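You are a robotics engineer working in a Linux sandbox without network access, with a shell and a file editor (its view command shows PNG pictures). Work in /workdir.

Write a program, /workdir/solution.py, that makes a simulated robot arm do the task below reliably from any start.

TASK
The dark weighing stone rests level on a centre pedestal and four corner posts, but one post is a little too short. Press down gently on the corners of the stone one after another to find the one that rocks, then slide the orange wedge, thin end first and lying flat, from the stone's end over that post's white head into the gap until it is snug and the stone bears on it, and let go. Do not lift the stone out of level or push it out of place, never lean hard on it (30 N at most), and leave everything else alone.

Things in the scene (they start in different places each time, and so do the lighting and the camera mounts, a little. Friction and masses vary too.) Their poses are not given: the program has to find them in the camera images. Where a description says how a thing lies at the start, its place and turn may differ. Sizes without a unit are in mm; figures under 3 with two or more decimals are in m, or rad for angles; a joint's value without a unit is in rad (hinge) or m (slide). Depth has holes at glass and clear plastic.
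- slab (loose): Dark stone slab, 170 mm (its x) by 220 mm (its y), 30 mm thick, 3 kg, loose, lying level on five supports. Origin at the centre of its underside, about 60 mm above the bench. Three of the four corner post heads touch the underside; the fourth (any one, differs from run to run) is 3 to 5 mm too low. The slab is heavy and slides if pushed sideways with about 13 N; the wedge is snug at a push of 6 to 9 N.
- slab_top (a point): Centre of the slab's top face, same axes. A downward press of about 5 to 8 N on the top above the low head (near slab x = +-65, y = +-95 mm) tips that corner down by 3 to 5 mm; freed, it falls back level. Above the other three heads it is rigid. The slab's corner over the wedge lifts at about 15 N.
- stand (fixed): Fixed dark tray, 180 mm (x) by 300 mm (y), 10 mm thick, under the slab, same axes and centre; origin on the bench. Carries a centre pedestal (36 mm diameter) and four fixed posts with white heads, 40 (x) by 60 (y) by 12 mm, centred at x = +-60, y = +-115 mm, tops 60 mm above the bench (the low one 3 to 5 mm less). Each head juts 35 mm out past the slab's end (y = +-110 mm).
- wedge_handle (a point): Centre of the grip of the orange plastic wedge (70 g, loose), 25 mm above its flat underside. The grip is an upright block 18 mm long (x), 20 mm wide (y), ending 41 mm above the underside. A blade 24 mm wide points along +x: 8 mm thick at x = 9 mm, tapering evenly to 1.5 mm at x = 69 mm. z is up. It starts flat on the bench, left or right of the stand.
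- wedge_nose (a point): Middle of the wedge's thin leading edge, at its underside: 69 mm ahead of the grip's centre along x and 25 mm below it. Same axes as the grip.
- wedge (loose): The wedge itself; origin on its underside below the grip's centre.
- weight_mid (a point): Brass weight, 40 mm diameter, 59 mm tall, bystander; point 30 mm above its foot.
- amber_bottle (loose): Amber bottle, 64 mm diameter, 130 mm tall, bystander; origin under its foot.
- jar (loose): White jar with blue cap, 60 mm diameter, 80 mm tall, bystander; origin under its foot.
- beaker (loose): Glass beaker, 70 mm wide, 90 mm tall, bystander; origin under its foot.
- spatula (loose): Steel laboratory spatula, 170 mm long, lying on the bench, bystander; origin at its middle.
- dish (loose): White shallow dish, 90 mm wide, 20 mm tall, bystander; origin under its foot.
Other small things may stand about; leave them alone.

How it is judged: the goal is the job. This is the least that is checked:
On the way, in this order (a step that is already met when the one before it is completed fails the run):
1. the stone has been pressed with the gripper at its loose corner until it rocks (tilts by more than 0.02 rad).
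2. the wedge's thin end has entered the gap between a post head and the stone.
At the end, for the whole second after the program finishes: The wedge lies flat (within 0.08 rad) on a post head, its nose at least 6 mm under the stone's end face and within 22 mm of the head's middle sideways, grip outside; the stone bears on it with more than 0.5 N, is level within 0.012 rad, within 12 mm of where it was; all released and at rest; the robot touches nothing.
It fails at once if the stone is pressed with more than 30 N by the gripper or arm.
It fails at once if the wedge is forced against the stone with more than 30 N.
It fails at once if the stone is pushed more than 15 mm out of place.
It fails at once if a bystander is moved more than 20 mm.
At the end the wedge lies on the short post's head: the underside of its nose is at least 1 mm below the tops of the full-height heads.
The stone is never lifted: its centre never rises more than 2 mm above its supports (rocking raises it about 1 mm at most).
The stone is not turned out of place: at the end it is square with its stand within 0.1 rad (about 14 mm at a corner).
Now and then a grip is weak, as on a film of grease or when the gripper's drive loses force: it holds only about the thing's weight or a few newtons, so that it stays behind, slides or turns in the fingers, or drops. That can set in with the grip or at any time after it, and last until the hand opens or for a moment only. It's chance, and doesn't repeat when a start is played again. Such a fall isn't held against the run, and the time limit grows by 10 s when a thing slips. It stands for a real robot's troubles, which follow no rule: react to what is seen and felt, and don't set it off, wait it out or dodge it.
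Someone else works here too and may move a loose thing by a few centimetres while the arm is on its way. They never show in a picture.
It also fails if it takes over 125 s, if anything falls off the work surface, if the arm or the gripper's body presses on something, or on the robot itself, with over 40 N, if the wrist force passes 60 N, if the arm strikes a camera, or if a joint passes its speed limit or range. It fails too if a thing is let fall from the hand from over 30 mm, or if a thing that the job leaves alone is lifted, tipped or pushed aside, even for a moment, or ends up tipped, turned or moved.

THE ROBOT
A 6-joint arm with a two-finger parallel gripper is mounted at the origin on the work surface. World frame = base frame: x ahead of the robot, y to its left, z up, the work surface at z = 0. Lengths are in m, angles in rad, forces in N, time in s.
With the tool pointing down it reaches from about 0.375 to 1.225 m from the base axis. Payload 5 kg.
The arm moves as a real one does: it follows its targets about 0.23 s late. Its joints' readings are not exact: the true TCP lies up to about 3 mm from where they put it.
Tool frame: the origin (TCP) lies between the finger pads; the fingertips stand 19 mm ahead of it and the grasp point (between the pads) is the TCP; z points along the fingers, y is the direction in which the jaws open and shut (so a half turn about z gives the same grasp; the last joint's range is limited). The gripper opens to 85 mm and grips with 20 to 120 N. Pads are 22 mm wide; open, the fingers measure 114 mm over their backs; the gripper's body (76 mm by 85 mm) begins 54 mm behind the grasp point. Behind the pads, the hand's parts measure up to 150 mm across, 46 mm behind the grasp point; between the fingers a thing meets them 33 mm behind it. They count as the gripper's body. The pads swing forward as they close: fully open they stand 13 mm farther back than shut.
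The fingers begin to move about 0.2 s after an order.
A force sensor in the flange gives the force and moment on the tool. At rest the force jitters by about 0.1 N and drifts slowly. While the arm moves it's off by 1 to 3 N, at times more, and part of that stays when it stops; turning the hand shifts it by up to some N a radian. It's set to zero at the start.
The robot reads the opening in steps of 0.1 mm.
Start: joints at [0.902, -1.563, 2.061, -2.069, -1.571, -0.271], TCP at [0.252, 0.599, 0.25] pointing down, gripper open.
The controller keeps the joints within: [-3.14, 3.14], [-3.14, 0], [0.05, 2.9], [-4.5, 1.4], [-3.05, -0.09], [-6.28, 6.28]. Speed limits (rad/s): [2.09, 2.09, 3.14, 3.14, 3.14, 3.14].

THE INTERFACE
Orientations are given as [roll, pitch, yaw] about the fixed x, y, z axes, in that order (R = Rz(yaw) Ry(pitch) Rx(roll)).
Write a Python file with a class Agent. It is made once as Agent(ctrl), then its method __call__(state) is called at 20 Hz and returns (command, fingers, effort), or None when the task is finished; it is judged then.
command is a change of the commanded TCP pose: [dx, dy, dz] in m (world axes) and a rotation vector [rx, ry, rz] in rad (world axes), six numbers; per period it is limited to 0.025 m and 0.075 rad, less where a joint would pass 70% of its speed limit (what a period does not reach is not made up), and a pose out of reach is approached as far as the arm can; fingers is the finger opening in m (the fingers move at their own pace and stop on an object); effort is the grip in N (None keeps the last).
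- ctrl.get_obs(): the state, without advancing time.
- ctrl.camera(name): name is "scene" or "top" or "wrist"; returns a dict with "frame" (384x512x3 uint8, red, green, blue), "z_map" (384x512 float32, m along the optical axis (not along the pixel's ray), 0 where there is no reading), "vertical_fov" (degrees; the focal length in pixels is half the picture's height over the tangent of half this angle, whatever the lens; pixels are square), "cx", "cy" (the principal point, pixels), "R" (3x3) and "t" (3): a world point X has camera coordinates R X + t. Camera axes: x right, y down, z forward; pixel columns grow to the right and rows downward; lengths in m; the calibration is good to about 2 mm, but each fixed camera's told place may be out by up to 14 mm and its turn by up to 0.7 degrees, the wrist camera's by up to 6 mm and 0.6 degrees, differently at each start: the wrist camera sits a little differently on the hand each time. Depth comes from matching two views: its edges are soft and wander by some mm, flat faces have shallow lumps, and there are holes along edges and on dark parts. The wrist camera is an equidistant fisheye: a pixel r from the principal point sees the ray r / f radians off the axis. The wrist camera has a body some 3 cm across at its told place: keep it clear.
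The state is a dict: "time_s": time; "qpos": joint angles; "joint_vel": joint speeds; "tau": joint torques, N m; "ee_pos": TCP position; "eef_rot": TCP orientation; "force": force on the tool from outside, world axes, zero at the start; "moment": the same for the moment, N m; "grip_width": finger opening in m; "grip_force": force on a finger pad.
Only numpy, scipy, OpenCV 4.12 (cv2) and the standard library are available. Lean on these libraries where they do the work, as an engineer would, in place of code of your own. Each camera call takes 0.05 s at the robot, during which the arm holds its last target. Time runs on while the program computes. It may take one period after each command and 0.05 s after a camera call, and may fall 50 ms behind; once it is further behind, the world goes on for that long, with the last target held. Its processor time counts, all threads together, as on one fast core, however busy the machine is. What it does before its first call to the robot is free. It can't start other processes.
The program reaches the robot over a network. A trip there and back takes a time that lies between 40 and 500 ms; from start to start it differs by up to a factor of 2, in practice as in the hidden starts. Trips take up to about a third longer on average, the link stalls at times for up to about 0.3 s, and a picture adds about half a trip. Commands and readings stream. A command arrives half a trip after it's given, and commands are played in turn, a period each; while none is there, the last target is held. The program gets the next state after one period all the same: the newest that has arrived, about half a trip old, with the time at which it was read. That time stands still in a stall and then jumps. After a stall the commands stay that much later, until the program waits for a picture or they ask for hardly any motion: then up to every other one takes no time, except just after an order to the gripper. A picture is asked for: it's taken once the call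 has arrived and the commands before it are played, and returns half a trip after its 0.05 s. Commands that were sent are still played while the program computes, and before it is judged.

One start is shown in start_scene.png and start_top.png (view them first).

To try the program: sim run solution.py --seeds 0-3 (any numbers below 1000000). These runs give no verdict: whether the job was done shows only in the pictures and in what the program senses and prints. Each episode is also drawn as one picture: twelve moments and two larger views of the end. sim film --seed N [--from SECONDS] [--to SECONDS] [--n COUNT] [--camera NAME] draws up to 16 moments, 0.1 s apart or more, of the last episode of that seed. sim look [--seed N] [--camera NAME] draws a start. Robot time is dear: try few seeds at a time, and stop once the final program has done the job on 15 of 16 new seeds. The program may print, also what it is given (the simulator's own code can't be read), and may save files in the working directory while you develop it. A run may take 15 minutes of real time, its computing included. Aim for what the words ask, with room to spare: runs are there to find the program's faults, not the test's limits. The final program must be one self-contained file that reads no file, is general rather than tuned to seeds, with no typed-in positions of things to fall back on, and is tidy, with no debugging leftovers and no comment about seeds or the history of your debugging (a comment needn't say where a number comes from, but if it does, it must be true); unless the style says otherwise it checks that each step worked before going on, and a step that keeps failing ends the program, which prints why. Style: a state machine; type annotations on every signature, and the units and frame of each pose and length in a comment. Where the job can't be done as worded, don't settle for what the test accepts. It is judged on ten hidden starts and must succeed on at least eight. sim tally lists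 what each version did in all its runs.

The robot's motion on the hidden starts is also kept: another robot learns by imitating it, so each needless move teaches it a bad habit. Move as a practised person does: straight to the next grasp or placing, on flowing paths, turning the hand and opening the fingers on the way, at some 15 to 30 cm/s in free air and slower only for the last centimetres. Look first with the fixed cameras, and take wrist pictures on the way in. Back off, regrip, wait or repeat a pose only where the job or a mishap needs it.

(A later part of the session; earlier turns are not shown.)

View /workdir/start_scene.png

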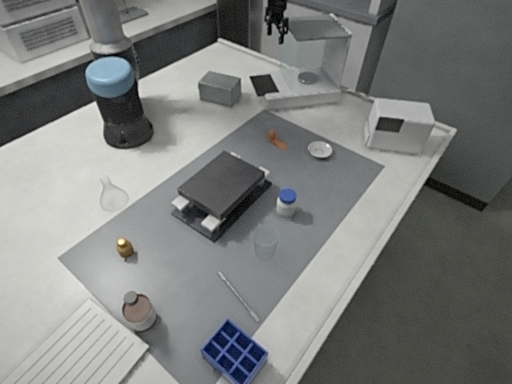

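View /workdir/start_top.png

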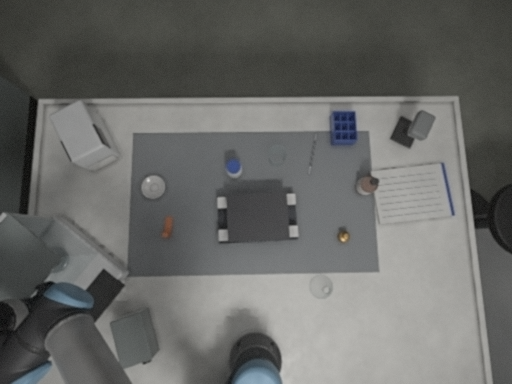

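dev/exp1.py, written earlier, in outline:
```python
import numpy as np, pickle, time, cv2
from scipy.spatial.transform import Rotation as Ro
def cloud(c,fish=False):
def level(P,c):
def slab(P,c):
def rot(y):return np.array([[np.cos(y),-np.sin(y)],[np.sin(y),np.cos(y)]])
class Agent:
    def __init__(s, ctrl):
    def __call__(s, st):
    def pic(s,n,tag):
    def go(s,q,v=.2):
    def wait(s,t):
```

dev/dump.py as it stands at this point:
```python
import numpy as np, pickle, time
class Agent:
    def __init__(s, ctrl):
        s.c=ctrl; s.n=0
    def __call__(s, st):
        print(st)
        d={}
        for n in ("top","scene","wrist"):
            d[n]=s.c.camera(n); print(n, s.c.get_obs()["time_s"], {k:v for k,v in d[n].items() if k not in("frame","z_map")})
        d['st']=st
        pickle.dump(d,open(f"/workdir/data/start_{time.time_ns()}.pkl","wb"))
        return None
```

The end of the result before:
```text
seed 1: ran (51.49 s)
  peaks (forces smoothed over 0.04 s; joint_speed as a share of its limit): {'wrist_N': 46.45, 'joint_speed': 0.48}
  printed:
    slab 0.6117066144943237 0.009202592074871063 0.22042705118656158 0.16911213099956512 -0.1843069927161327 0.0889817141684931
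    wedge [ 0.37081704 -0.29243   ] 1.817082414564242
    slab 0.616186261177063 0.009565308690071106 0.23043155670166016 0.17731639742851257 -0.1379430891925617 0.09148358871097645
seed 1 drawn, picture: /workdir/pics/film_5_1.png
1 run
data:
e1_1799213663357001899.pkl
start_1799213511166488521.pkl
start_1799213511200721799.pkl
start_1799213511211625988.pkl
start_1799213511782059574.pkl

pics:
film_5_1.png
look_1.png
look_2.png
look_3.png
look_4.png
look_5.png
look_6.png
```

```bash
cd /workdir; cat > dev/a1.py <<'E'
import pickle,glob,numpy as np,cv2,sys
sys.path.insert(0,'dev')
from exp1 import cloud
log,pics=pickle.load(open(sorted(glob.glob('data/e1_*'))[-1],'rb'))
for tag in('press0','press1','press2','press3'):
    L=[l for l in log if l[0]==tag];print(tag,len(L))
    for i,(t,q,s) in enumerate(L):
        if i%12==0 or (i>len(L)-50 and i%2==0):print(i,round(s['time_s'],2),round(q[2]*1e3,2),round(s['ee_pos'][2]*1e3,2),((s['ee_pos']-q[:3])[:2]*1e3).round(2),s['force'].round(2),s['grip_width'])
ims=[]
for tag,c,st,p in pics[2:]:
    P=cloud(c,True)
    h=cv2.applyColorMap(np.clip((P[...,2]+.01)/.12*255,0,255).astype('u1'),cv2.COLORMAP_TURBO);h[c['z_map']==0]=0
    ims.append(np.hstack([c['frame'][...,::-1],h]))
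cv2.imwrite('m.png',np.vstack([np.hstack(ims[i] for i in k) if 0 else np.hstack([ims[i] for i in k]) for k in((0,1),(2,3),(6,7),(8,5))]))
E
python3 dev/a1.py
```

View /workdir/m.png

```text
press0 125
0 8.72 117.48 155.74 [  0.4  -13.66] [-6.16  0.43 -0.81] 0.0
12 9.32 117.48 119.41 [-0.05 -0.1 ] [-6.6   0.64  0.24] 0.0
24 9.93 116.6 117.45 [0. 0.] [-6.48  0.46  0.52] 0.0
36 10.52 115.64 116.59 [-0. -0.] [-6.15  0.13  0.66] 0.0
48 11.12 114.68 115.62 [-0.  0.] [-5.85  0.46  0.3 ] 0.0
60 11.72 113.72 114.66 [ 0. -0.] [-6.07 -0.03  0.39] 0.0
72 12.32 112.76 113.71 [0. 0.] [-6.05 -0.01  0.32] 0.0
76 12.53 112.44 113.38 [-0. -0.] [-6.18 -0.09  0.59] 0.0
78 12.62 112.28 113.22 [-0.  0.] [-6.13  0.17  0.62] 0.0
80 12.71 112.12 113.09 [ 0. -0.] [-6.09  0.    1.01] 0.0
82 12.82 111.96 112.9 [-0. -0.] [-6.41  0.38  0.69] 0.0
84 12.92 111.8 112.75 [-0.  0.] [-6.35  0.2   0.88] 0.0
86 13.02 111.64 112.59 [-0.  0.] [-6.23 -0.11  0.58] 0.0
88 13.12 111.48 112.42 [0. 0.] [-6.04  0.37  0.82] 0.0
90 13.22 111.32 112.26 [-0.  0.] [-6.23  0.06  0.49] 0.0
92 13.32 111.16 112.1 [-0. -0.] [-6.04  0.3   0.48] 0.0
94 13.43 111.0 111.94 [-0.  0.] [-6.03  0.12  0.4 ] 0.0
96 13.53 110.84 111.78 [ 0. -0.] [-6.11  0.26  0.46] 0.0
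98 13.62 110.68 111.62 [-0. -0.] [-5.83  0.27  0.71] 0.0
100 13.72 110.52 111.46 [-0. -0.] [-6.2   0.33  0.46] 0.0
102 13.82 110.36 111.3 [ 0. -0.] [-6.08  0.38  0.19] 0.0
104 13.93 110.2 111.14 [-0.  0.] [-6.2   0.55  0.26] 0.0
106 14.02 110.04 110.99 [ 0. -0.] [-6.12  0.24  0.15] 0.0
108 14.12 109.88 110.87 [ 0.02 -0.  ] [-9.01  0.65  5.7 ] 0.0
110 14.22 109.72 110.83 [ 0.05 -0.  ] [-12.37   0.59  10.79] 0.0
112 14.31 109.72 110.8 [0.07 0.  ] [-14.8    0.69  15.14] 0.0
114 14.43 109.72 110.75 [0.09 0.  ] [-18.43   0.53  20.74] 0.0
116 14.52 109.72 110.71 [0.12 0.01] [-21.61   0.72  25.5 ] 0.0
118 14.62 109.72 110.67 [0.14 0.01] [-24.8    0.73  30.87] 0.0
120 14.71 109.72 110.64 [0.16 0.01] [-26.99   0.71  34.41] 0.0
122 14.82 109.72 110.62 [0.17 0.01] [-28.51   0.41  36.96] 0.0
124 14.92 109.72 110.63 [0.29 0.04] [-25.71   1.68  33.98] 0.0
press1 166
0 17.08 117.48 140.79 [-21.52   2.98] [-6.23 -0.21 -0.9 ] 0.0
12 17.68 117.48 119.29 [-0.23  0.02] [-6.8   0.44  0.04] 0.0
24 18.27 116.6 117.46 [-0. -0.] [-6.3   0.58  0.36] 0.0
36 18.88 115.64 116.58 [ 0. -0.] [-6.32  0.3   0.47] 0.0
48 19.48 114.68 115.63 [-0. -0.] [-6.13  0.2   0.25] 0.0
60 20.08 113.72 114.66 [-0. -0.] [-6.51 -0.09  0.3 ] 0.0
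72 20.68 112.76 113.7 [-0. -0.] [-6.26 -0.24  0.45] 0.0
84 21.28 111.8 112.74 [ 0. -0.] [-6.07 -0.29  0.2 ] 0.0
96 21.88 110.84 111.78 [-0. -0.] [-6.19  0.04  0.42] 0.0
108 22.48 109.88 110.98 [0.06 0.01] [-8.05  0.49  4.2 ] 0.0
118 22.98 109.08 110.35 [0.21 0.05] [-7.69  1.3   5.74] 0.0
120 23.08 108.92 110.2 [0.23 0.06] [-7.5   1.91  6.05] -0.0
122 23.18 108.76 110.07 [0.27 0.07] [-7.52  1.78  6.34] -0.0
124 23.28 108.6 109.94 [0.3  0.08] [-7.49  2.33  6.66] -0.0
126 23.38 108.44 109.82 [0.33 0.09] [-7.1   2.03  6.8 ] -0.0
128 23.47 108.28 109.7 [0.35 0.09] [-6.86  2.35  6.99] -0.0
130 23.58 108.12 109.54 [0.39 0.1 ] [-6.88  2.84  6.88] -0.0
132 23.68 107.96 109.4 [0.42 0.11] [-6.48  3.04  6.89] -0.0
134 23.77 107.8 109.28 [0.44 0.12] [-6.18  2.88  7.3 ] -0.0
136 23.88 107.64 109.13 [0.47 0.13] [-5.87  3.19  7.26] -0.0
138 23.98 107.48 108.99 [0.5  0.13] [-5.68  3.55  7.37] -0.0
140 24.08 107.32 108.86 [0.53 0.14] [-5.46  3.42  7.31] -0.0
142 24.18 107.16 108.73 [0.56 0.14] [-5.52  3.5   7.68] -0.0
144 24.28 107.0 108.59 [0.59 0.15] [-5.25  3.65  7.82] -0.0
146 24.38 106.84 108.45 [0.62 0.16] [-5.06  3.94  7.47] -0.0
148 24.48 106.68 108.31 [0.64 0.16] [-4.7   4.08  7.74] -0.0
150 24.58 106.52 108.2 [0.68 0.17] [-5.47  4.25  9.38] -0.0
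152 24.68 106.44 108.13 [0.7  0.17] [-6.87  4.29 11.6 ] -0.0
154 24.77 106.44 108.07 [0.73 0.17] [-8.18  4.31 14.58] -0.0
156 24.88 106.44 108.01 [0.76 0.18] [-10.3    4.25  17.61] -0.0
158 24.98 106.44 107.96 [0.78 0.18] [-12.     4.42  19.98] -0.0
160 25.08 106.44 107.9 [0.8  0.18] [-13.54   4.67  23.51] -0.0
162 25.18 106.44 107.87 [0.81 0.18] [-15.03   4.59  25.02] -0.0
164 25.28 106.44 107.86 [0.82 0.19] [-15.13   4.51  25.87] -0.0
press2 123
0 27.95 117.48 140.49 [ 2.52 16.23] [-6.53 -0.69 -0.11] 0.0
12 28.55 117.48 119.29 [-0.04  0.13] [-6.34 -0.29  0.15] 0.0
24 29.15 116.6 117.45 [0. 0.] [-6.01  0.47 -0.13] 0.0
36 29.74 115.64 116.59 [-0. -0.] [-6.26  0.41  0.08] 0.0
48 30.34 114.68 115.63 [-0. -0.] [-6.34  0.57  0.02] 0.0
60 30.95 113.72 114.66 [-0. -0.] [-6.09  0.52  0.  ] 0.0
72 31.53 112.76 113.73 [-0. -0.] [-6.25  0.43  0.19] 0.0
74 31.65 112.6 113.54 [-0. -0.] [-6.52  0.44  0.4 ] 0.0
76 31.74 112.44 113.39 [-0. -0.] [-6.44  0.11  0.36] 0.0
78 31.85 112.28 113.22 [ 0. -0.] [-6.6   0.54  0.27] 0.0
80 31.93 112.12 113.09 [-0. -0.] [-6.42  0.41  0.17] 0.0
82 32.05 111.96 112.9 [0. 0.] [-6.52  0.37  0.22] 0.0
84 32.14 111.8 112.75 [-0. -0.] [-6.3   0.39  0.04] 0.0
86 32.24 111.64 112.59 [-0. -0.] [-6.57  0.12  0.33] 0.0
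88 32.35 111.48 112.42 [-0.  0.] [-6.61  0.41  0.4 ] 0.0
90 32.45 111.32 112.26 [-0.  0.] [-6.64  0.49  0.17] 0.0
92 32.54 111.16 112.11 [-0.  0.] [-6.52  0.57  0.51] 0.0
94 32.65 111.0 111.94 [-0. -0.] [-6.58  0.27  0.29] 0.0
96 32.74 110.84 111.79 [-0. -0.] [-6.58  0.13  0.46] 0.0
98 32.85 110.68 111.62 [-0. -0.] [-6.7   0.26  0.5 ] 0.0
100 32.94 110.52 111.47 [-0. -0.] [-6.45  0.64  0.66] 0.0
102 33.05 110.36 111.3 [-0.  0.] [-6.57  0.24  0.7 ] 0.0
104 33.14 110.2 111.15 [ 0. -0.] [-7.14  0.33  1.29] 0.0
106 33.24 110.04 111.1 [ 0.02 -0.01] [-10.17   1.18   6.19] 0.0
108 33.35 109.88 111.06 [ 0.04 -0.02] [-12.57   1.99   9.98] 0.0
110 33.45 109.88 111.02 [ 0.06 -0.02] [-14.43   2.66  13.86] 0.0
112 33.54 109.88 110.99 [ 0.08 -0.03] [-16.9    3.64  17.41] 0.0
114 33.65 109.88 110.95 [ 0.1  -0.03] [-19.3    4.14  21.34] 0.0
116 33.75 109.88 110.91 [ 0.13 -0.04] [-21.46   4.81  24.63] 0.0
118 33.85 109.88 110.88 [ 0.15 -0.04] [-22.64   5.15  27.63] 0.0
120 33.95 109.88 110.87 [ 0.16 -0.04] [-23.89   5.39  29.06] 0.0
122 34.05 109.88 110.87 [ 0.17 -0.04] [-24.14   5.42  29.48] 0.0
press3 125
0 36.2 117.48 140.86 [21.51 -3.2 ] [-7.6   0.45 -0.47] 0.0
12 36.79 117.48 119.44 [ 0.12 -0.01] [-6.46 -0.03 -0.43] 0.0
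24 37.4 116.6 117.45 [ 0. -0.] [-6.03  0.    0.61] 0.0
36 38.0 115.64 116.58 [-0. -0.] [-6.09  0.27  0.42] 0.0
48 38.6 114.68 115.62 [-0. -0.] [-6.05  0.21  0.34] 0.0
60 39.2 113.72 114.66 [-0. -0.] [-6.31  0.21  0.52] 0.0
72 39.79 112.76 113.71 [-0.  0.] [-5.85  0.56  0.44] 0.0
76 39.99 112.44 113.39 [-0.  0.] [-6.31  0.12  0.58] 0.0
78 40.09 112.28 113.23 [-0.  0.] [-6.32  0.2   0.24] 0.0
80 40.2 112.12 113.07 [-0. -0.] [-6.25  0.51  0.4 ] 0.0
82 40.3 111.96 112.91 [-0. -0.] [-6.31  0.25  0.27] 0.0
84 40.4 111.8 112.75 [-0. -0.] [-6.42  0.1   0.59] 0.0
86 40.5 111.64 112.58 [-0. -0.] [-6.31  0.33  0.54] 0.0
88 40.6 111.48 112.42 [-0.  0.] [-6.26  0.43  0.46] 0.0
90 40.69 111.32 112.27 [-0.  0.] [-6.48  0.32  0.43] 0.0
92 40.8 111.16 112.1 [-0. -0.] [-6.32  0.42  0.43] 0.0
94 40.9 111.0 111.94 [-0. -0.] [-6.18  0.63  0.33] 0.0
96 41.0 110.84 111.78 [-0.  0.] [-6.02  0.54  0.52] 0.0
98 41.1 110.68 111.62 [-0. -0.] [-6.29  0.39  0.49] 0.0
100 41.2 110.52 111.46 [-0.  0.] [-5.95  0.46  0.69] 0.0
102 41.28 110.36 111.33 [-0.  0.] [-5.9   0.53  0.77] 0.0
104 41.39 110.2 111.15 [-0.  0.] [-6.33  0.5   0.53] 0.0
106 41.49 110.04 110.99 [-0.  0.] [-6.51  0.71  0.79] 0.0
108 41.6 109.88 110.84 [ 0.01 -0.01] [-7.71  1.16  3.73] 0.0
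110 41.7 109.72 110.79 [ 0.03 -0.02] [-11.63   2.41  10.  ] 0.0
112 41.78 109.72 110.75 [ 0.05 -0.03] [-14.46   3.28  14.96] 0.0
114 41.9 109.72 110.7 [ 0.07 -0.05] [-18.14   4.6   21.17] 0.0
116 42.0 109.72 110.65 [ 0.09 -0.06] [-21.26   5.72  26.95] 0.0
118 42.1 109.72 110.62 [ 0.12 -0.07] [-24.51   6.88  32.3 ] 0.0
120 42.2 109.72 110.58 [ 0.14 -0.08] [-27.11   7.87  36.7 ] 0.0
122 42.3 109.72 110.56 [ 0.14 -0.09] [-28.25   8.25  38.57] 0.0
124 42.4 109.72 110.56 [ 0.15 -0.09] [-29.15   8.35  39.8 ] 0.0
```

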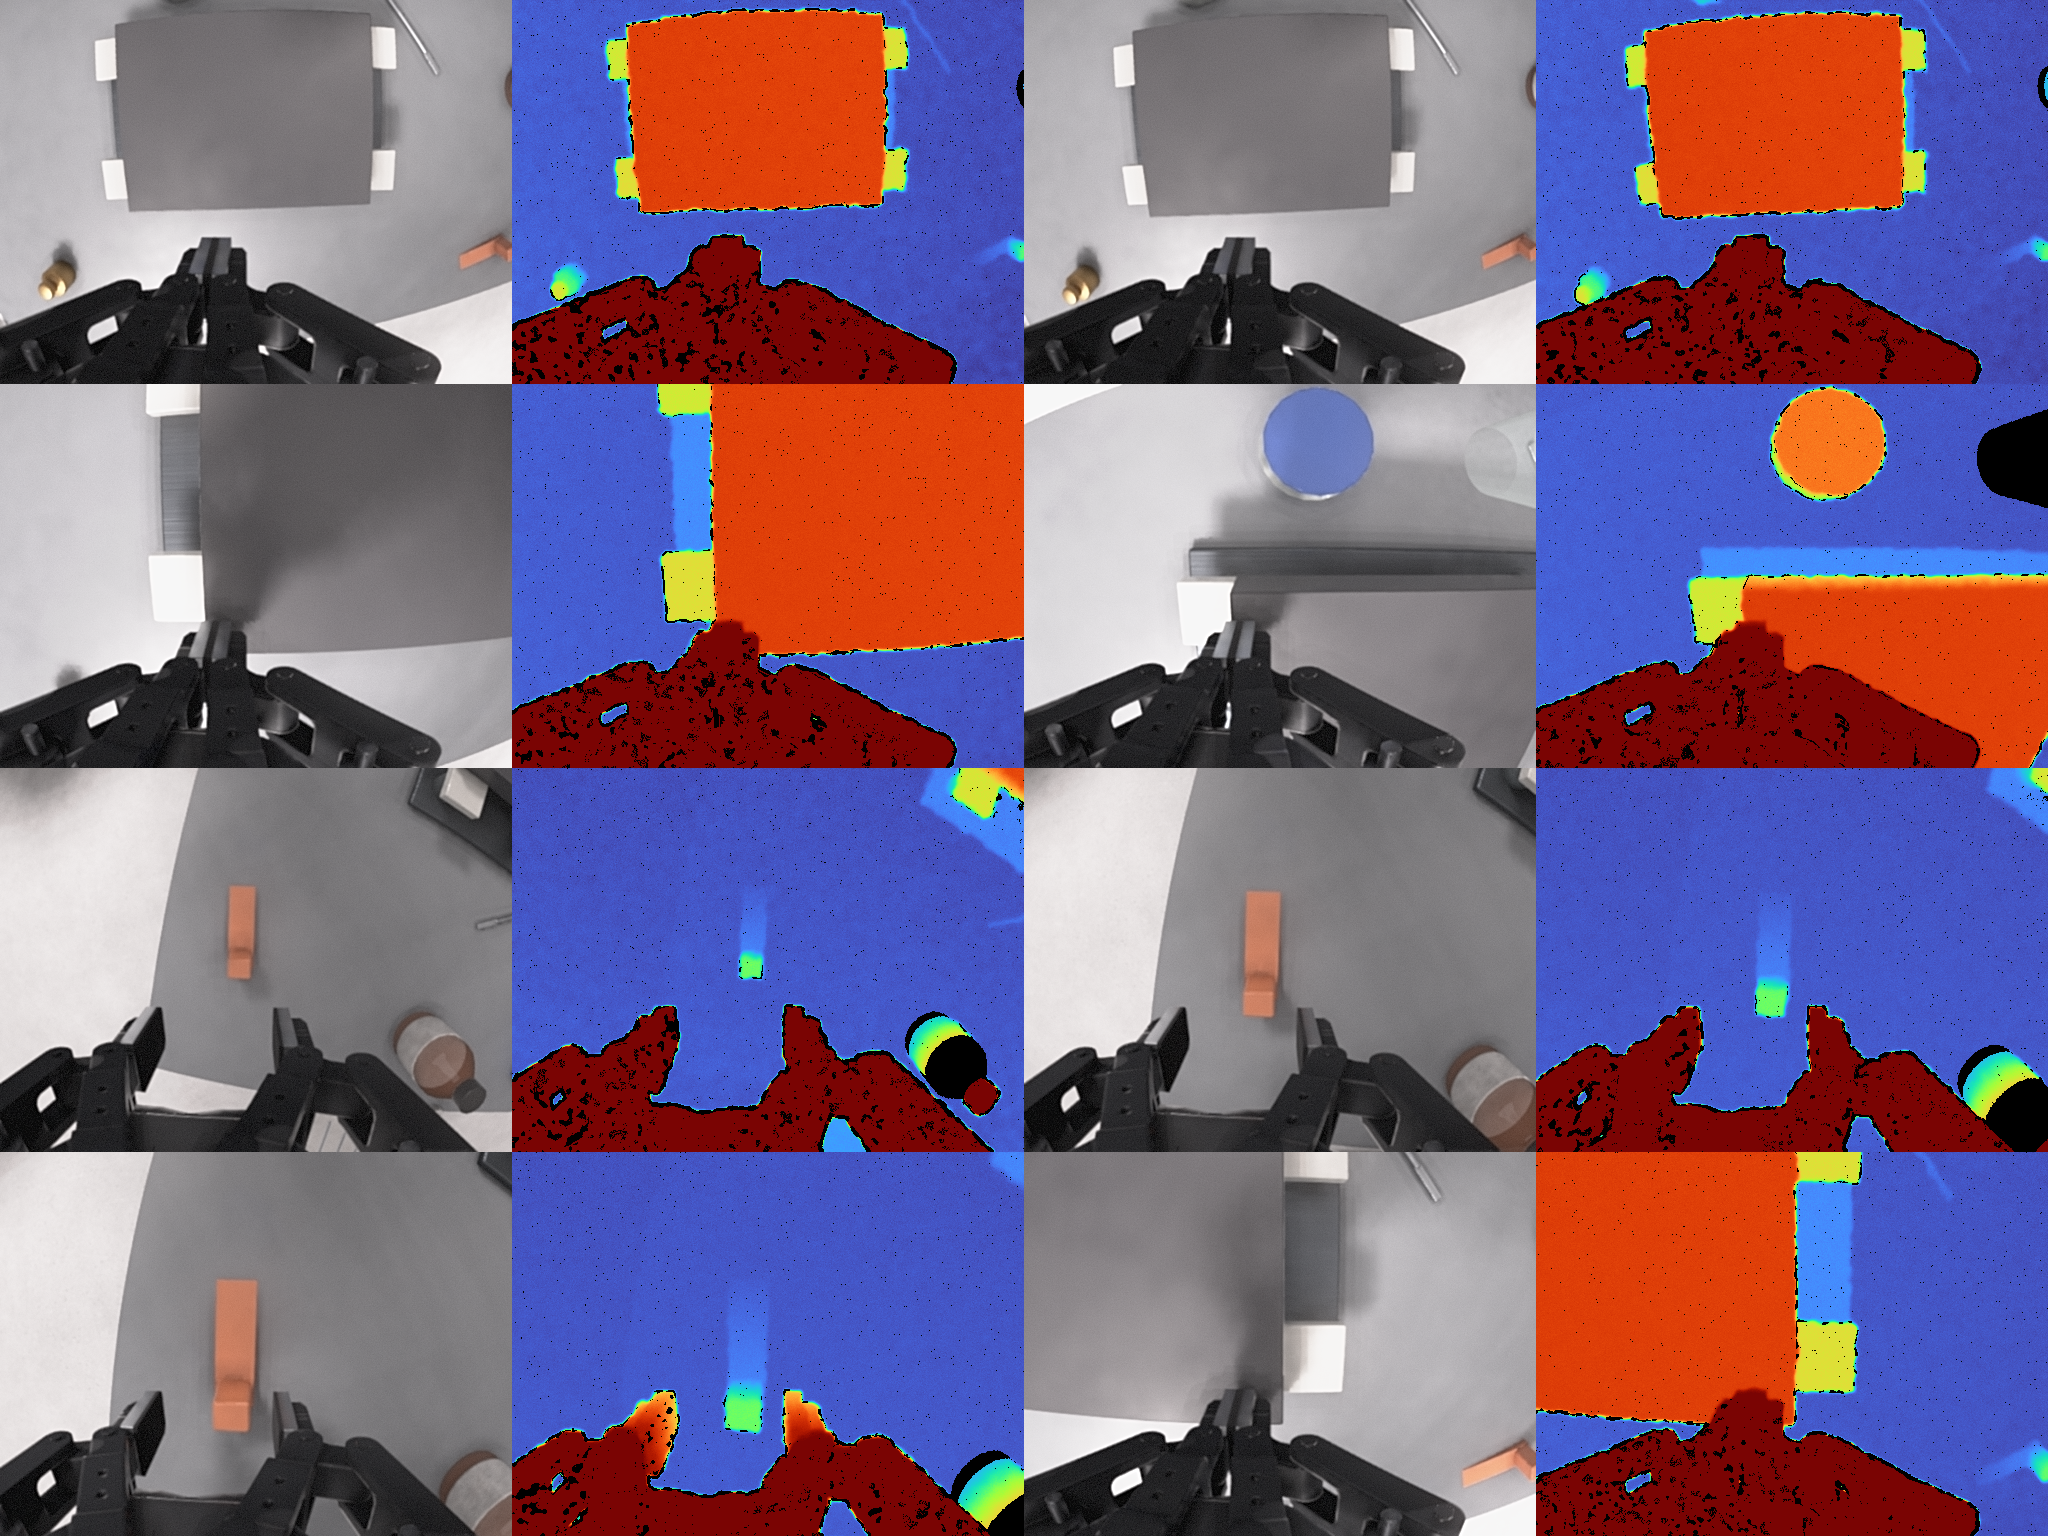

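```bash
cd /workdir; cat > dev/a2.py <<'E'
import pickle,glob,numpy as np,cv2,sys
np.set_printoptions(precision=4,suppress=True,linewidth=150)
sys.path.insert(0,'dev')
from exp1 import cloud
from scipy.spatial.transform import Rotation as Ro
log,pics=pickle.load(open(sorted(glob.glob('data/e1_*'))[-1],'rb'))
def fk(q,tool=0.):
    d=[.1807,0,0,.17415,.11985,.11655+tool];a=[0,-.6127,-.57155,0,0,0];al=[np.pi/2,0,0,np.pi/2,-np.pi/2,0]
    T=np.diag([-1.,-1,1,1]);Z=[];O=[]
    for i in range(6):
        Z.append(T[:3,2]);O.append(T[:3,3]);c,s=np.cos(q[i]),np.sin(q[i]);ca,sa=np.cos(al[i]),np.sin(al[i])
        T=T@np.array([[c,-s*ca,s*sa,a[i]*c],[s,c*ca,-c*sa,a[i]*s],[0,sa,ca,d[i]],[0,0,0,1]])
    return T,np.array([np.cross(z,T[:3,3]-o) for z,o in zip(Z,O)]).T
for l in log[::200]:print(fk(l[2]['qpos'])[0][:3,3]-l[2]['ee_pos'])
tool=fk(log[0][2]['qpos'])[0][2,3]-log[0][2]['ee_pos'][2];print(tool)
for tag in('press0','press1','press2','press3'):
    L=[l for l in log if l[0]==tag]
    a=L[60];b=L[-3]
    J=fk(a[2]['qpos'],tool)[1];F=b[2]['force']-np.mean([l[2]['force'] for l in L[40:80]],0)
    T,_=fk(a[2]['qpos'],tool)
    # joint targets: extrapolate the free motion
    q0,q1=L[40][2],L[90][2]
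    qt=q1['qpos']+(q1['qpos']-q0['qpos'])*(b[1][2]-q1['ee_pos'][2])/(q1['ee_pos'][2]-q0['ee_pos'][2])
    dq=b[2]['qpos']-qt
    print(tag,b[1],F,'\n dq',dq*1e3,'\n tau',J.T@F,'\n dtau',b[2]['tau']-q1['tau'],'\n k',J.T@F/dq)
for tag,c,st,p in pics[2:8]:
    R=Ro.from_euler('xyz',st['eef_rot']).as_matrix();
    Rt=np.array([[0,-0.96409,-.26557],[1,.00044,-.00145],[.0015,-.26557,.96409]]);pt=np.array([.0669,.01217,-.12329])
    P=((cloud(c,True)@c['R'].T+c['t'])@Rt.T+pt)*1e3
    print(tag,-c['R'].T@c['t']-R@pt-st['ee_pos'],st['ee_pos']-p[:3])
    m=(c['z_map']>0)&(abs(P[...,1])<25)&(P[...,2]>-12)&(P[...,2]<12)&(P[...,0]>0)
    Q=P[m];print(len(Q),np.percentile(Q[:,0],[10,50,90]),np.percentile(Q[:,1],[2,50,98]))
np.set_printoptions(precision=1)
print(P[230:280:2,214]);print(P[255,190:240:2])
cv2.imwrite('m.png',cv2.resize(pics[3][1]['frame'][220:310,160:280,::-1],None,fx=7,fy=7))
E
python3 dev/a2.py; for s in $(seq 5 24); do sim look --seed $s --camera top >/dev/null; done; python3 -c "
import cv2,numpy as np
im=[cv2.resize(cv2.imread(f'pics/look_{i}.png')[105:315,110:400],None,fx=1.5,fy=1.5) for i in range(7,27)]
cv2.imwrite('m2.png',np.vstack([np.hstack(im[i:i+4]) for i in range(0,20,4)]))"
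```

View /workdir/m2.png

View /workdir/m.png

```text
[0.0001 0.0003 0.1535]
[0.0002 0.0001 0.1534]
[0.0002 0.0001 0.1534]
[0.0002 0.0001 0.1534]
[ 0.0004 -0.0001  0.1534]
0.1535373214964249
press0 [ 0.5622  0.115   0.1097 -0.1379] [-22.5098   0.2788  36.6103] 
 dq [ 0.1769 -1.2978 -0.5918  1.0025 -0.2571  0.0068] 
 tau [  2.7481 -18.5435  -3.8333   1.6643  -0.5705   0.    ] 
 dtau [-2.687  17.709   3.2658 -2.0497  0.6049 -0.0398] 
 k [15536.0942 14287.9651  6477.7845  1660.2187  2219.0173     0.    ]
press1 [ 0.6969  0.0963  0.1064 -0.1379] [-9.0018  4.6205 25.1802] 
 dq [ 0.2624 -1.1098 -1.2384  0.06    0.3476  0.0011] 
 tau [  4.0888 -16.5425  -7.2499  -0.4625   0.9666   0.    ] 
 dtau [-3.7277 15.7889  6.9669  0.1384 -0.8236 -0.0043] 
 k [15585.2925 14906.1864  5854.4042 -7713.7001  2780.8284     0.    ]
press2 [ 0.6702 -0.0959  0.1099 -0.1379] [-17.6032   4.9319  28.8703] 
 dq [ 0.1314 -1.2367 -0.5246  0.8551 -0.2207  0.0032] 
 tau [  1.6201 -17.6953  -3.2676   1.4355  -0.6344   0.    ] 
 dtau [-1.9066 16.9515  2.8241 -1.7452  0.5037 -0.0069] 
 k [12331.8452 14308.761   6229.0518  1678.6674  2873.8613     0.    ]
press3 [ 0.5355 -0.0772  0.1097 -0.1379] [-22.1937   8.0444  38.143 ] 
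 dq [ 0.1662 -1.2544 -0.6157  1.0526 -0.362  -0.01  ] 
 tau [  2.598  -17.9986  -3.9058   1.755   -0.781    0.    ] 
 dtau [-2.4904 17.2165  3.345  -2.1386  0.8886 -0.0247] 
 k [15630.2721 14348.7794  6343.7006  1667.364   2157.3298    -0.    ]
slab_moving [-0.0021  0.0045  0.    ] [-0.0007  0.0012 -0.    ]
1406 [3.8921 7.6643 8.5133] [-16.7525  -2.9244   8.0364]
slab [ 0. -0. -0.] [ 0. -0. -0.]
1407 [3.7066 7.5336 8.5738] [-16.649   -3.0678   8.0016]
corner0 [-0.0002 -0.     -0.0156] [ 0.0003 -0.     -0.0053]
1390 [3.4736 7.5993 8.6048] [-17.1     -3.2742   8.2602]
corner1 [-0.0002  0.     -0.0176] [ 0.0003 -0.     -0.0054]
1466 [3.4655 7.4623 8.4397] [-16.6511  -2.6951   8.6651]
corner2 [-0.0002  0.0001 -0.0152] [ 0.0002 -0.0001 -0.0056]
1481 [3.4178 7.5487 8.6058] [-17.9569  -3.5325   8.3424]
corner3 [-0.0002  0.0001 -0.0152] [ 0.0002 -0.0001 -0.0057]
1443 [3.7416 7.4915 8.5061] [-17.8072  -3.0388   8.3582]
[[  5.8  -6.8  28. ]
 [  5.3  -6.7  26.6]
 [  4.2  -6.7  26.8]
 [  6.2  -5.8  19.5]
 [  8.3  -5.   12.4]
 [  8.7  -4.6   9.2]
 [  8.7  -4.4   7.3]
 [  8.3  -4.3   6. ]
 [  8.5  -4.    3.5]
 [  8.4  -3.8   1.8]
 [  7.4  -3.9   2. ]
 [  7.7  -3.6  -0.5]
 [  8.7  -3.2  -4.3]
 [  8.5  -3.   -5.7]
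 [  8.2  -2.9  -6.9]
 [  8.3  -2.7  -8.8]
 [  8.5  -2.5 -10.8]
 [  7.6  -2.5 -10.8]
 [  8.1  -2.2 -13.2]
 [  8.5  -2.  -15.5]
 [  8.   -1.9 -16.1]
 [  7.9  -1.8 -17.4]
 [  8.7  -1.5 -20.3]
 [  9.2  -1.2 -22.5]
 [  9.7  -0.9 -24.9]]
[[   4.7  -14.2    2.5]
 [   4.1  -13.6    3.8]
 [   5.9  -12.     0.1]
 [   7.5  -10.6   -3.1]
 [   8.1   -9.5   -4.2]
 [   8.    -8.8   -4. ]
 [   8.3   -7.9   -4.6]
 [   7.4   -7.4   -2.8]
 [   7.5   -6.5   -3. ]
 [  66.9   12.2 -123.3]
 [   7.7   -4.9   -3.3]
 [   7.9   -4.1   -3.7]
 [   8.2   -3.2   -4.1]
 [   8.4   -2.4   -4.6]
 [   8.4   -1.6   -4.5]
 [   8.6   -0.8   -4.9]
 [   8.1   -0.1   -3.9]
 [   7.8    0.7   -3.4]
 [   8.6    1.6   -4.8]
 [   7.8    2.2   -3.3]
 [   6.3    2.8   -0.1]
 [   4.7    3.4    3. ]
 [   4.9    4.2    2.7]
 [   4.6    5.     3.2]
 [   4.2    5.8    4.2]]
```

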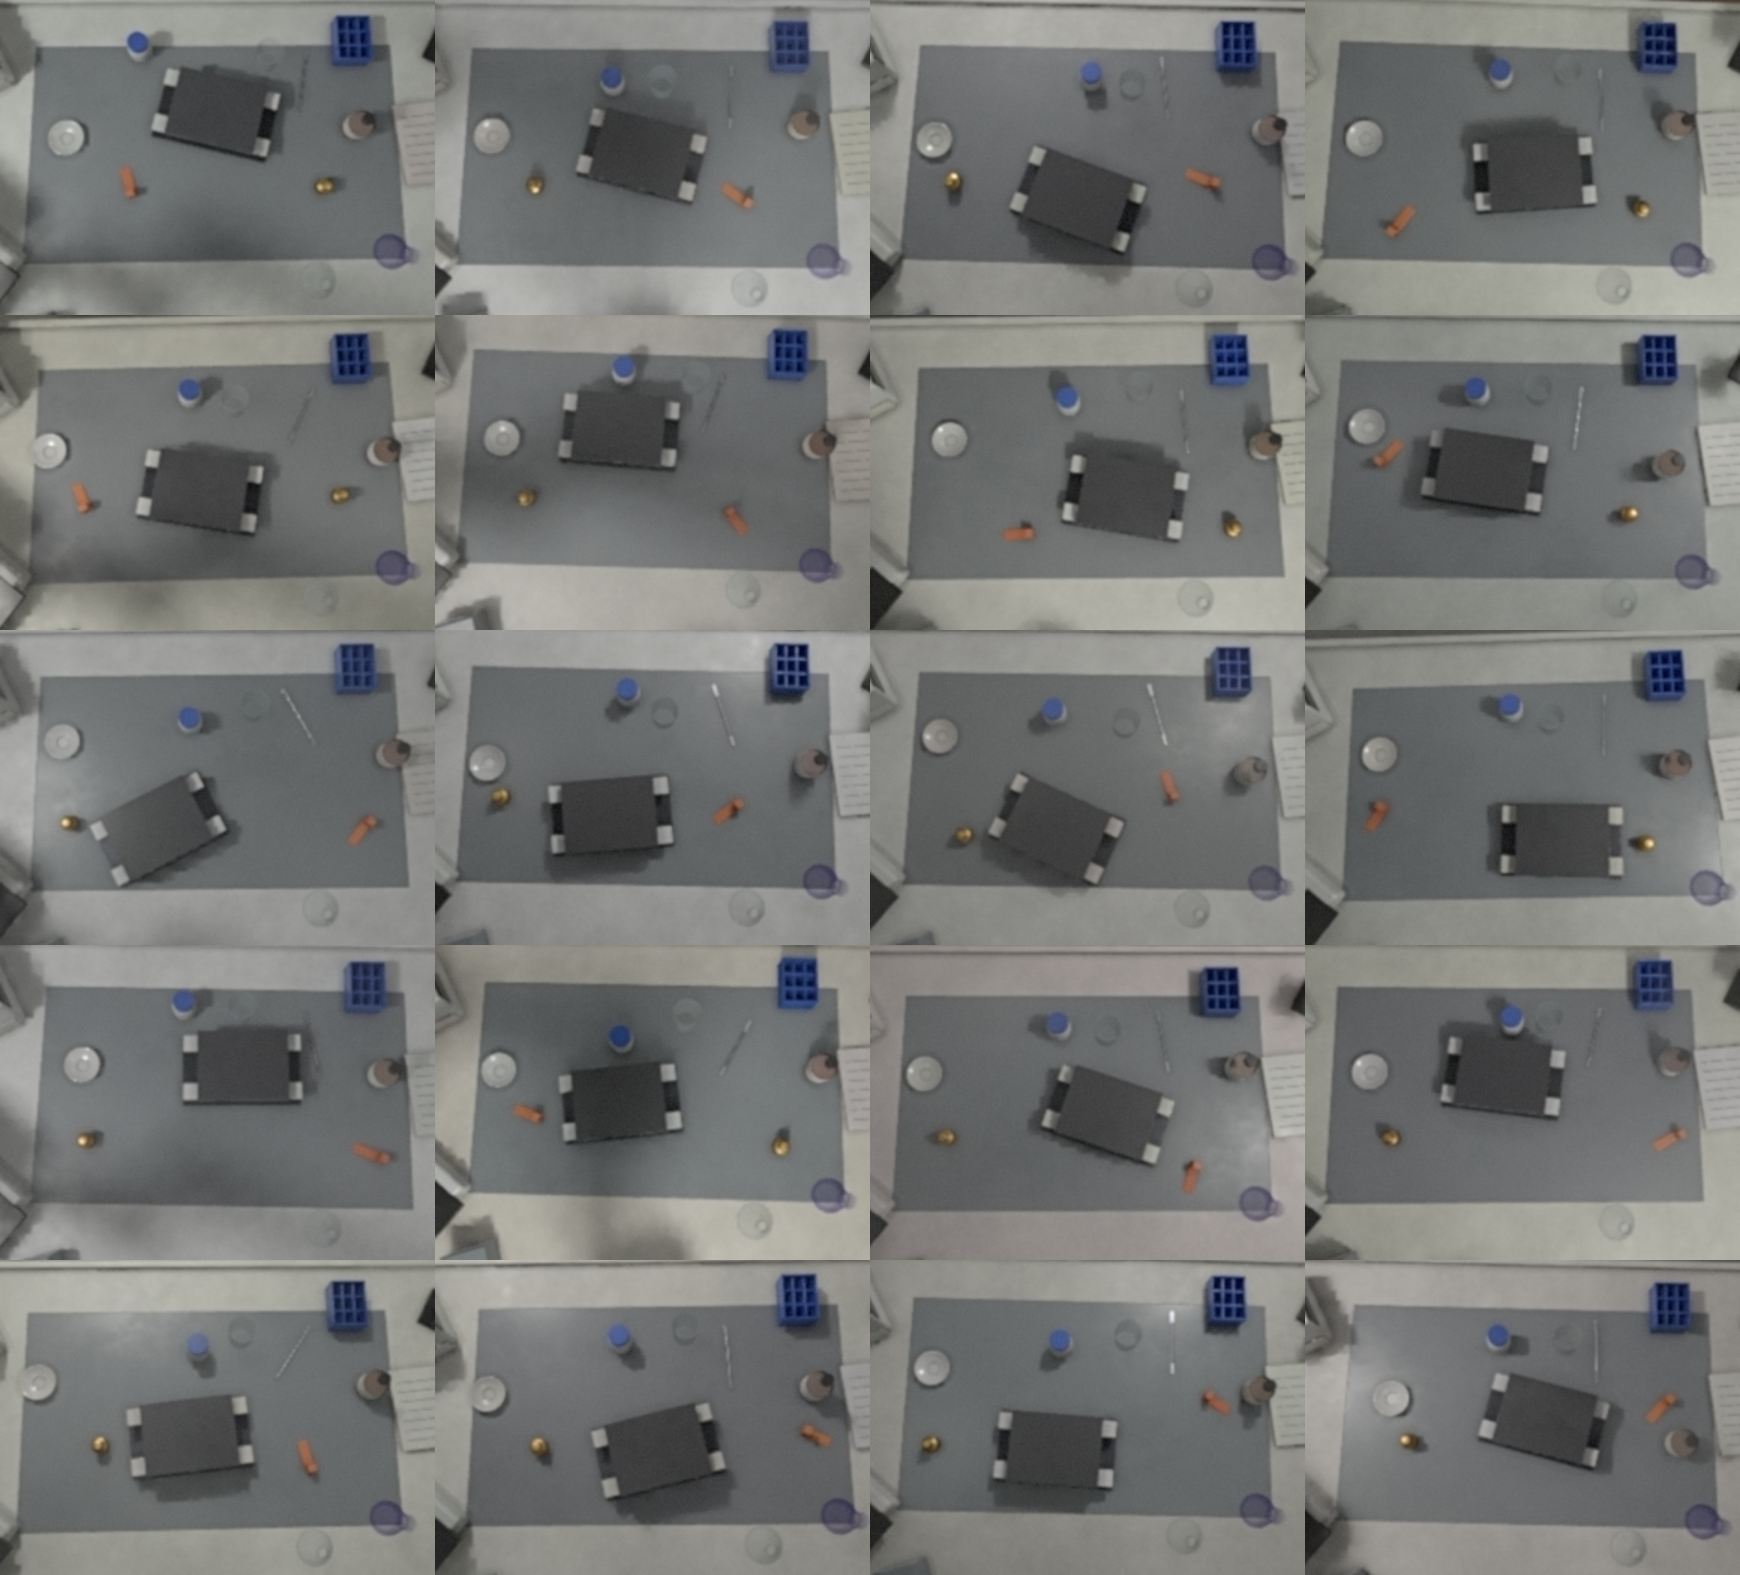

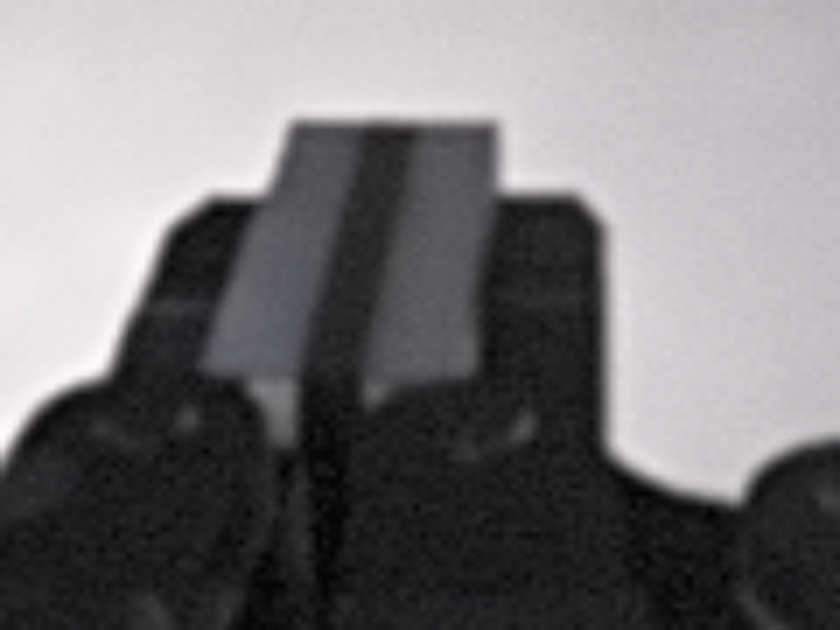

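```bash
cd /workdir; cat > dev/dump.py <<'E'
import numpy as np, pickle, time
class Agent:
    def __init__(s, ctrl):
        s.c=ctrl
    def __call__(s, st):
        d={n:s.c.camera(n) for n in ("top","scene")};d['st']=st
        print(s.c.get_obs()['time_s'])
        pickle.dump(d,open(f"/workdir/data/start_{time.time_ns()}.pkl","wb"))
        return None
E
sim run dev/dump.py --seeds 13-24 | grep -E '^ +[0-9]' | tr '\n' ' '
cat > dev/a3.py <<'E'
import pickle,glob,numpy as np,cv2,sys
log,pics=pickle.load(open(sorted(glob.glob('data/e1_*'))[-1],'rb'))
a=cv2.resize(pics[-1][1]['frame'][115:290,150:325,::-1],None,fx=4,fy=4)
b=cv2.resize(pics[7][1]['frame'][280:350,430:512,::-1],(820,700))
cv2.imwrite('m.png',np.hstack([a,b]))
h=cv2.cvtColor(pics[-1][1]['frame'],cv2.COLOR_RGB2HSV);print(h[120:290:8,236].tolist())
for fn in sorted(glob.glob('data/start_*')):
    d=pickle.load(open(fn,'rb'))
    for n in('top',):
        h=cv2.cvtColor(d[n]['frame'],cv2.COLOR_RGB2HSV)
        m=((h[...,0]<30)&(h[...,1]>70)&(h[...,2]>50)).astype('u1')
        k,l,s,_=cv2.connectedComponentsWithStats(m)
        print([(int(s[i,4]),np.median(h[l==i],0).astype(int).tolist()) for i in range(1,k) if s[i,4]>20])
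E
python3 dev/a3.py
```

View /workdir/m.png

```text
    0.7     0.75     0.6417     0.925     0.825     0.7167     0.6333     0.8     0.9333     0.875     0.75     0.55 [[165, 8, 133], [7, 87, 170], [8, 129, 196], [8, 128, 196], [8, 128, 199], [8, 129, 199], [8, 129, 200], [8, 131, 199], [8, 135, 197], [8, 131, 204], [8, 134, 201], [8, 134, 200], [8, 134, 187], [8, 132, 166], [8, 147, 168], [9, 144, 193], [9, 143, 192], [9, 132, 203], [8, 132, 203], [9, 136, 200], [6, 57, 135], [150, 4, 114]]
[(33, [11, 74, 96]), (91, [18, 98, 110]), (185, [10, 111, 137])]
[(161, [10, 105, 146]), (111, [18, 102, 104])]
[(152, [10, 110, 140]), (94, [19, 99, 102])]
[(173, [11, 108, 142]), (102, [20, 96, 116])]
[(2976, [13, 112, 57]), (30, [12, 110, 52]), (127, [8, 94, 142]), (95, [18, 93, 99])]
[(105, [19, 101, 104]), (163, [9, 111, 125])]
[(65, [20, 89, 98]), (157, [10, 104, 132])]
[(175, [9, 117, 116]), (91, [20, 101, 115])]
[(96, [19, 89, 105]), (147, [9, 105, 140])]
[(146, [10, 111, 136]), (99, [20, 98, 125])]
[(76, [18, 89, 108]), (166, [8, 106, 133])]
[(101, [18, 99, 104]), (125, [10, 92, 152])]
[(177, [10, 112, 131]), (83, [19, 101, 87])]
[(145, [9, 110, 132]), (95, [20, 101, 99])]
[(167, [11, 111, 120]), (102, [19, 102, 108])]
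[(80, [19, 90, 118]), (170, [10, 108, 141])]
```

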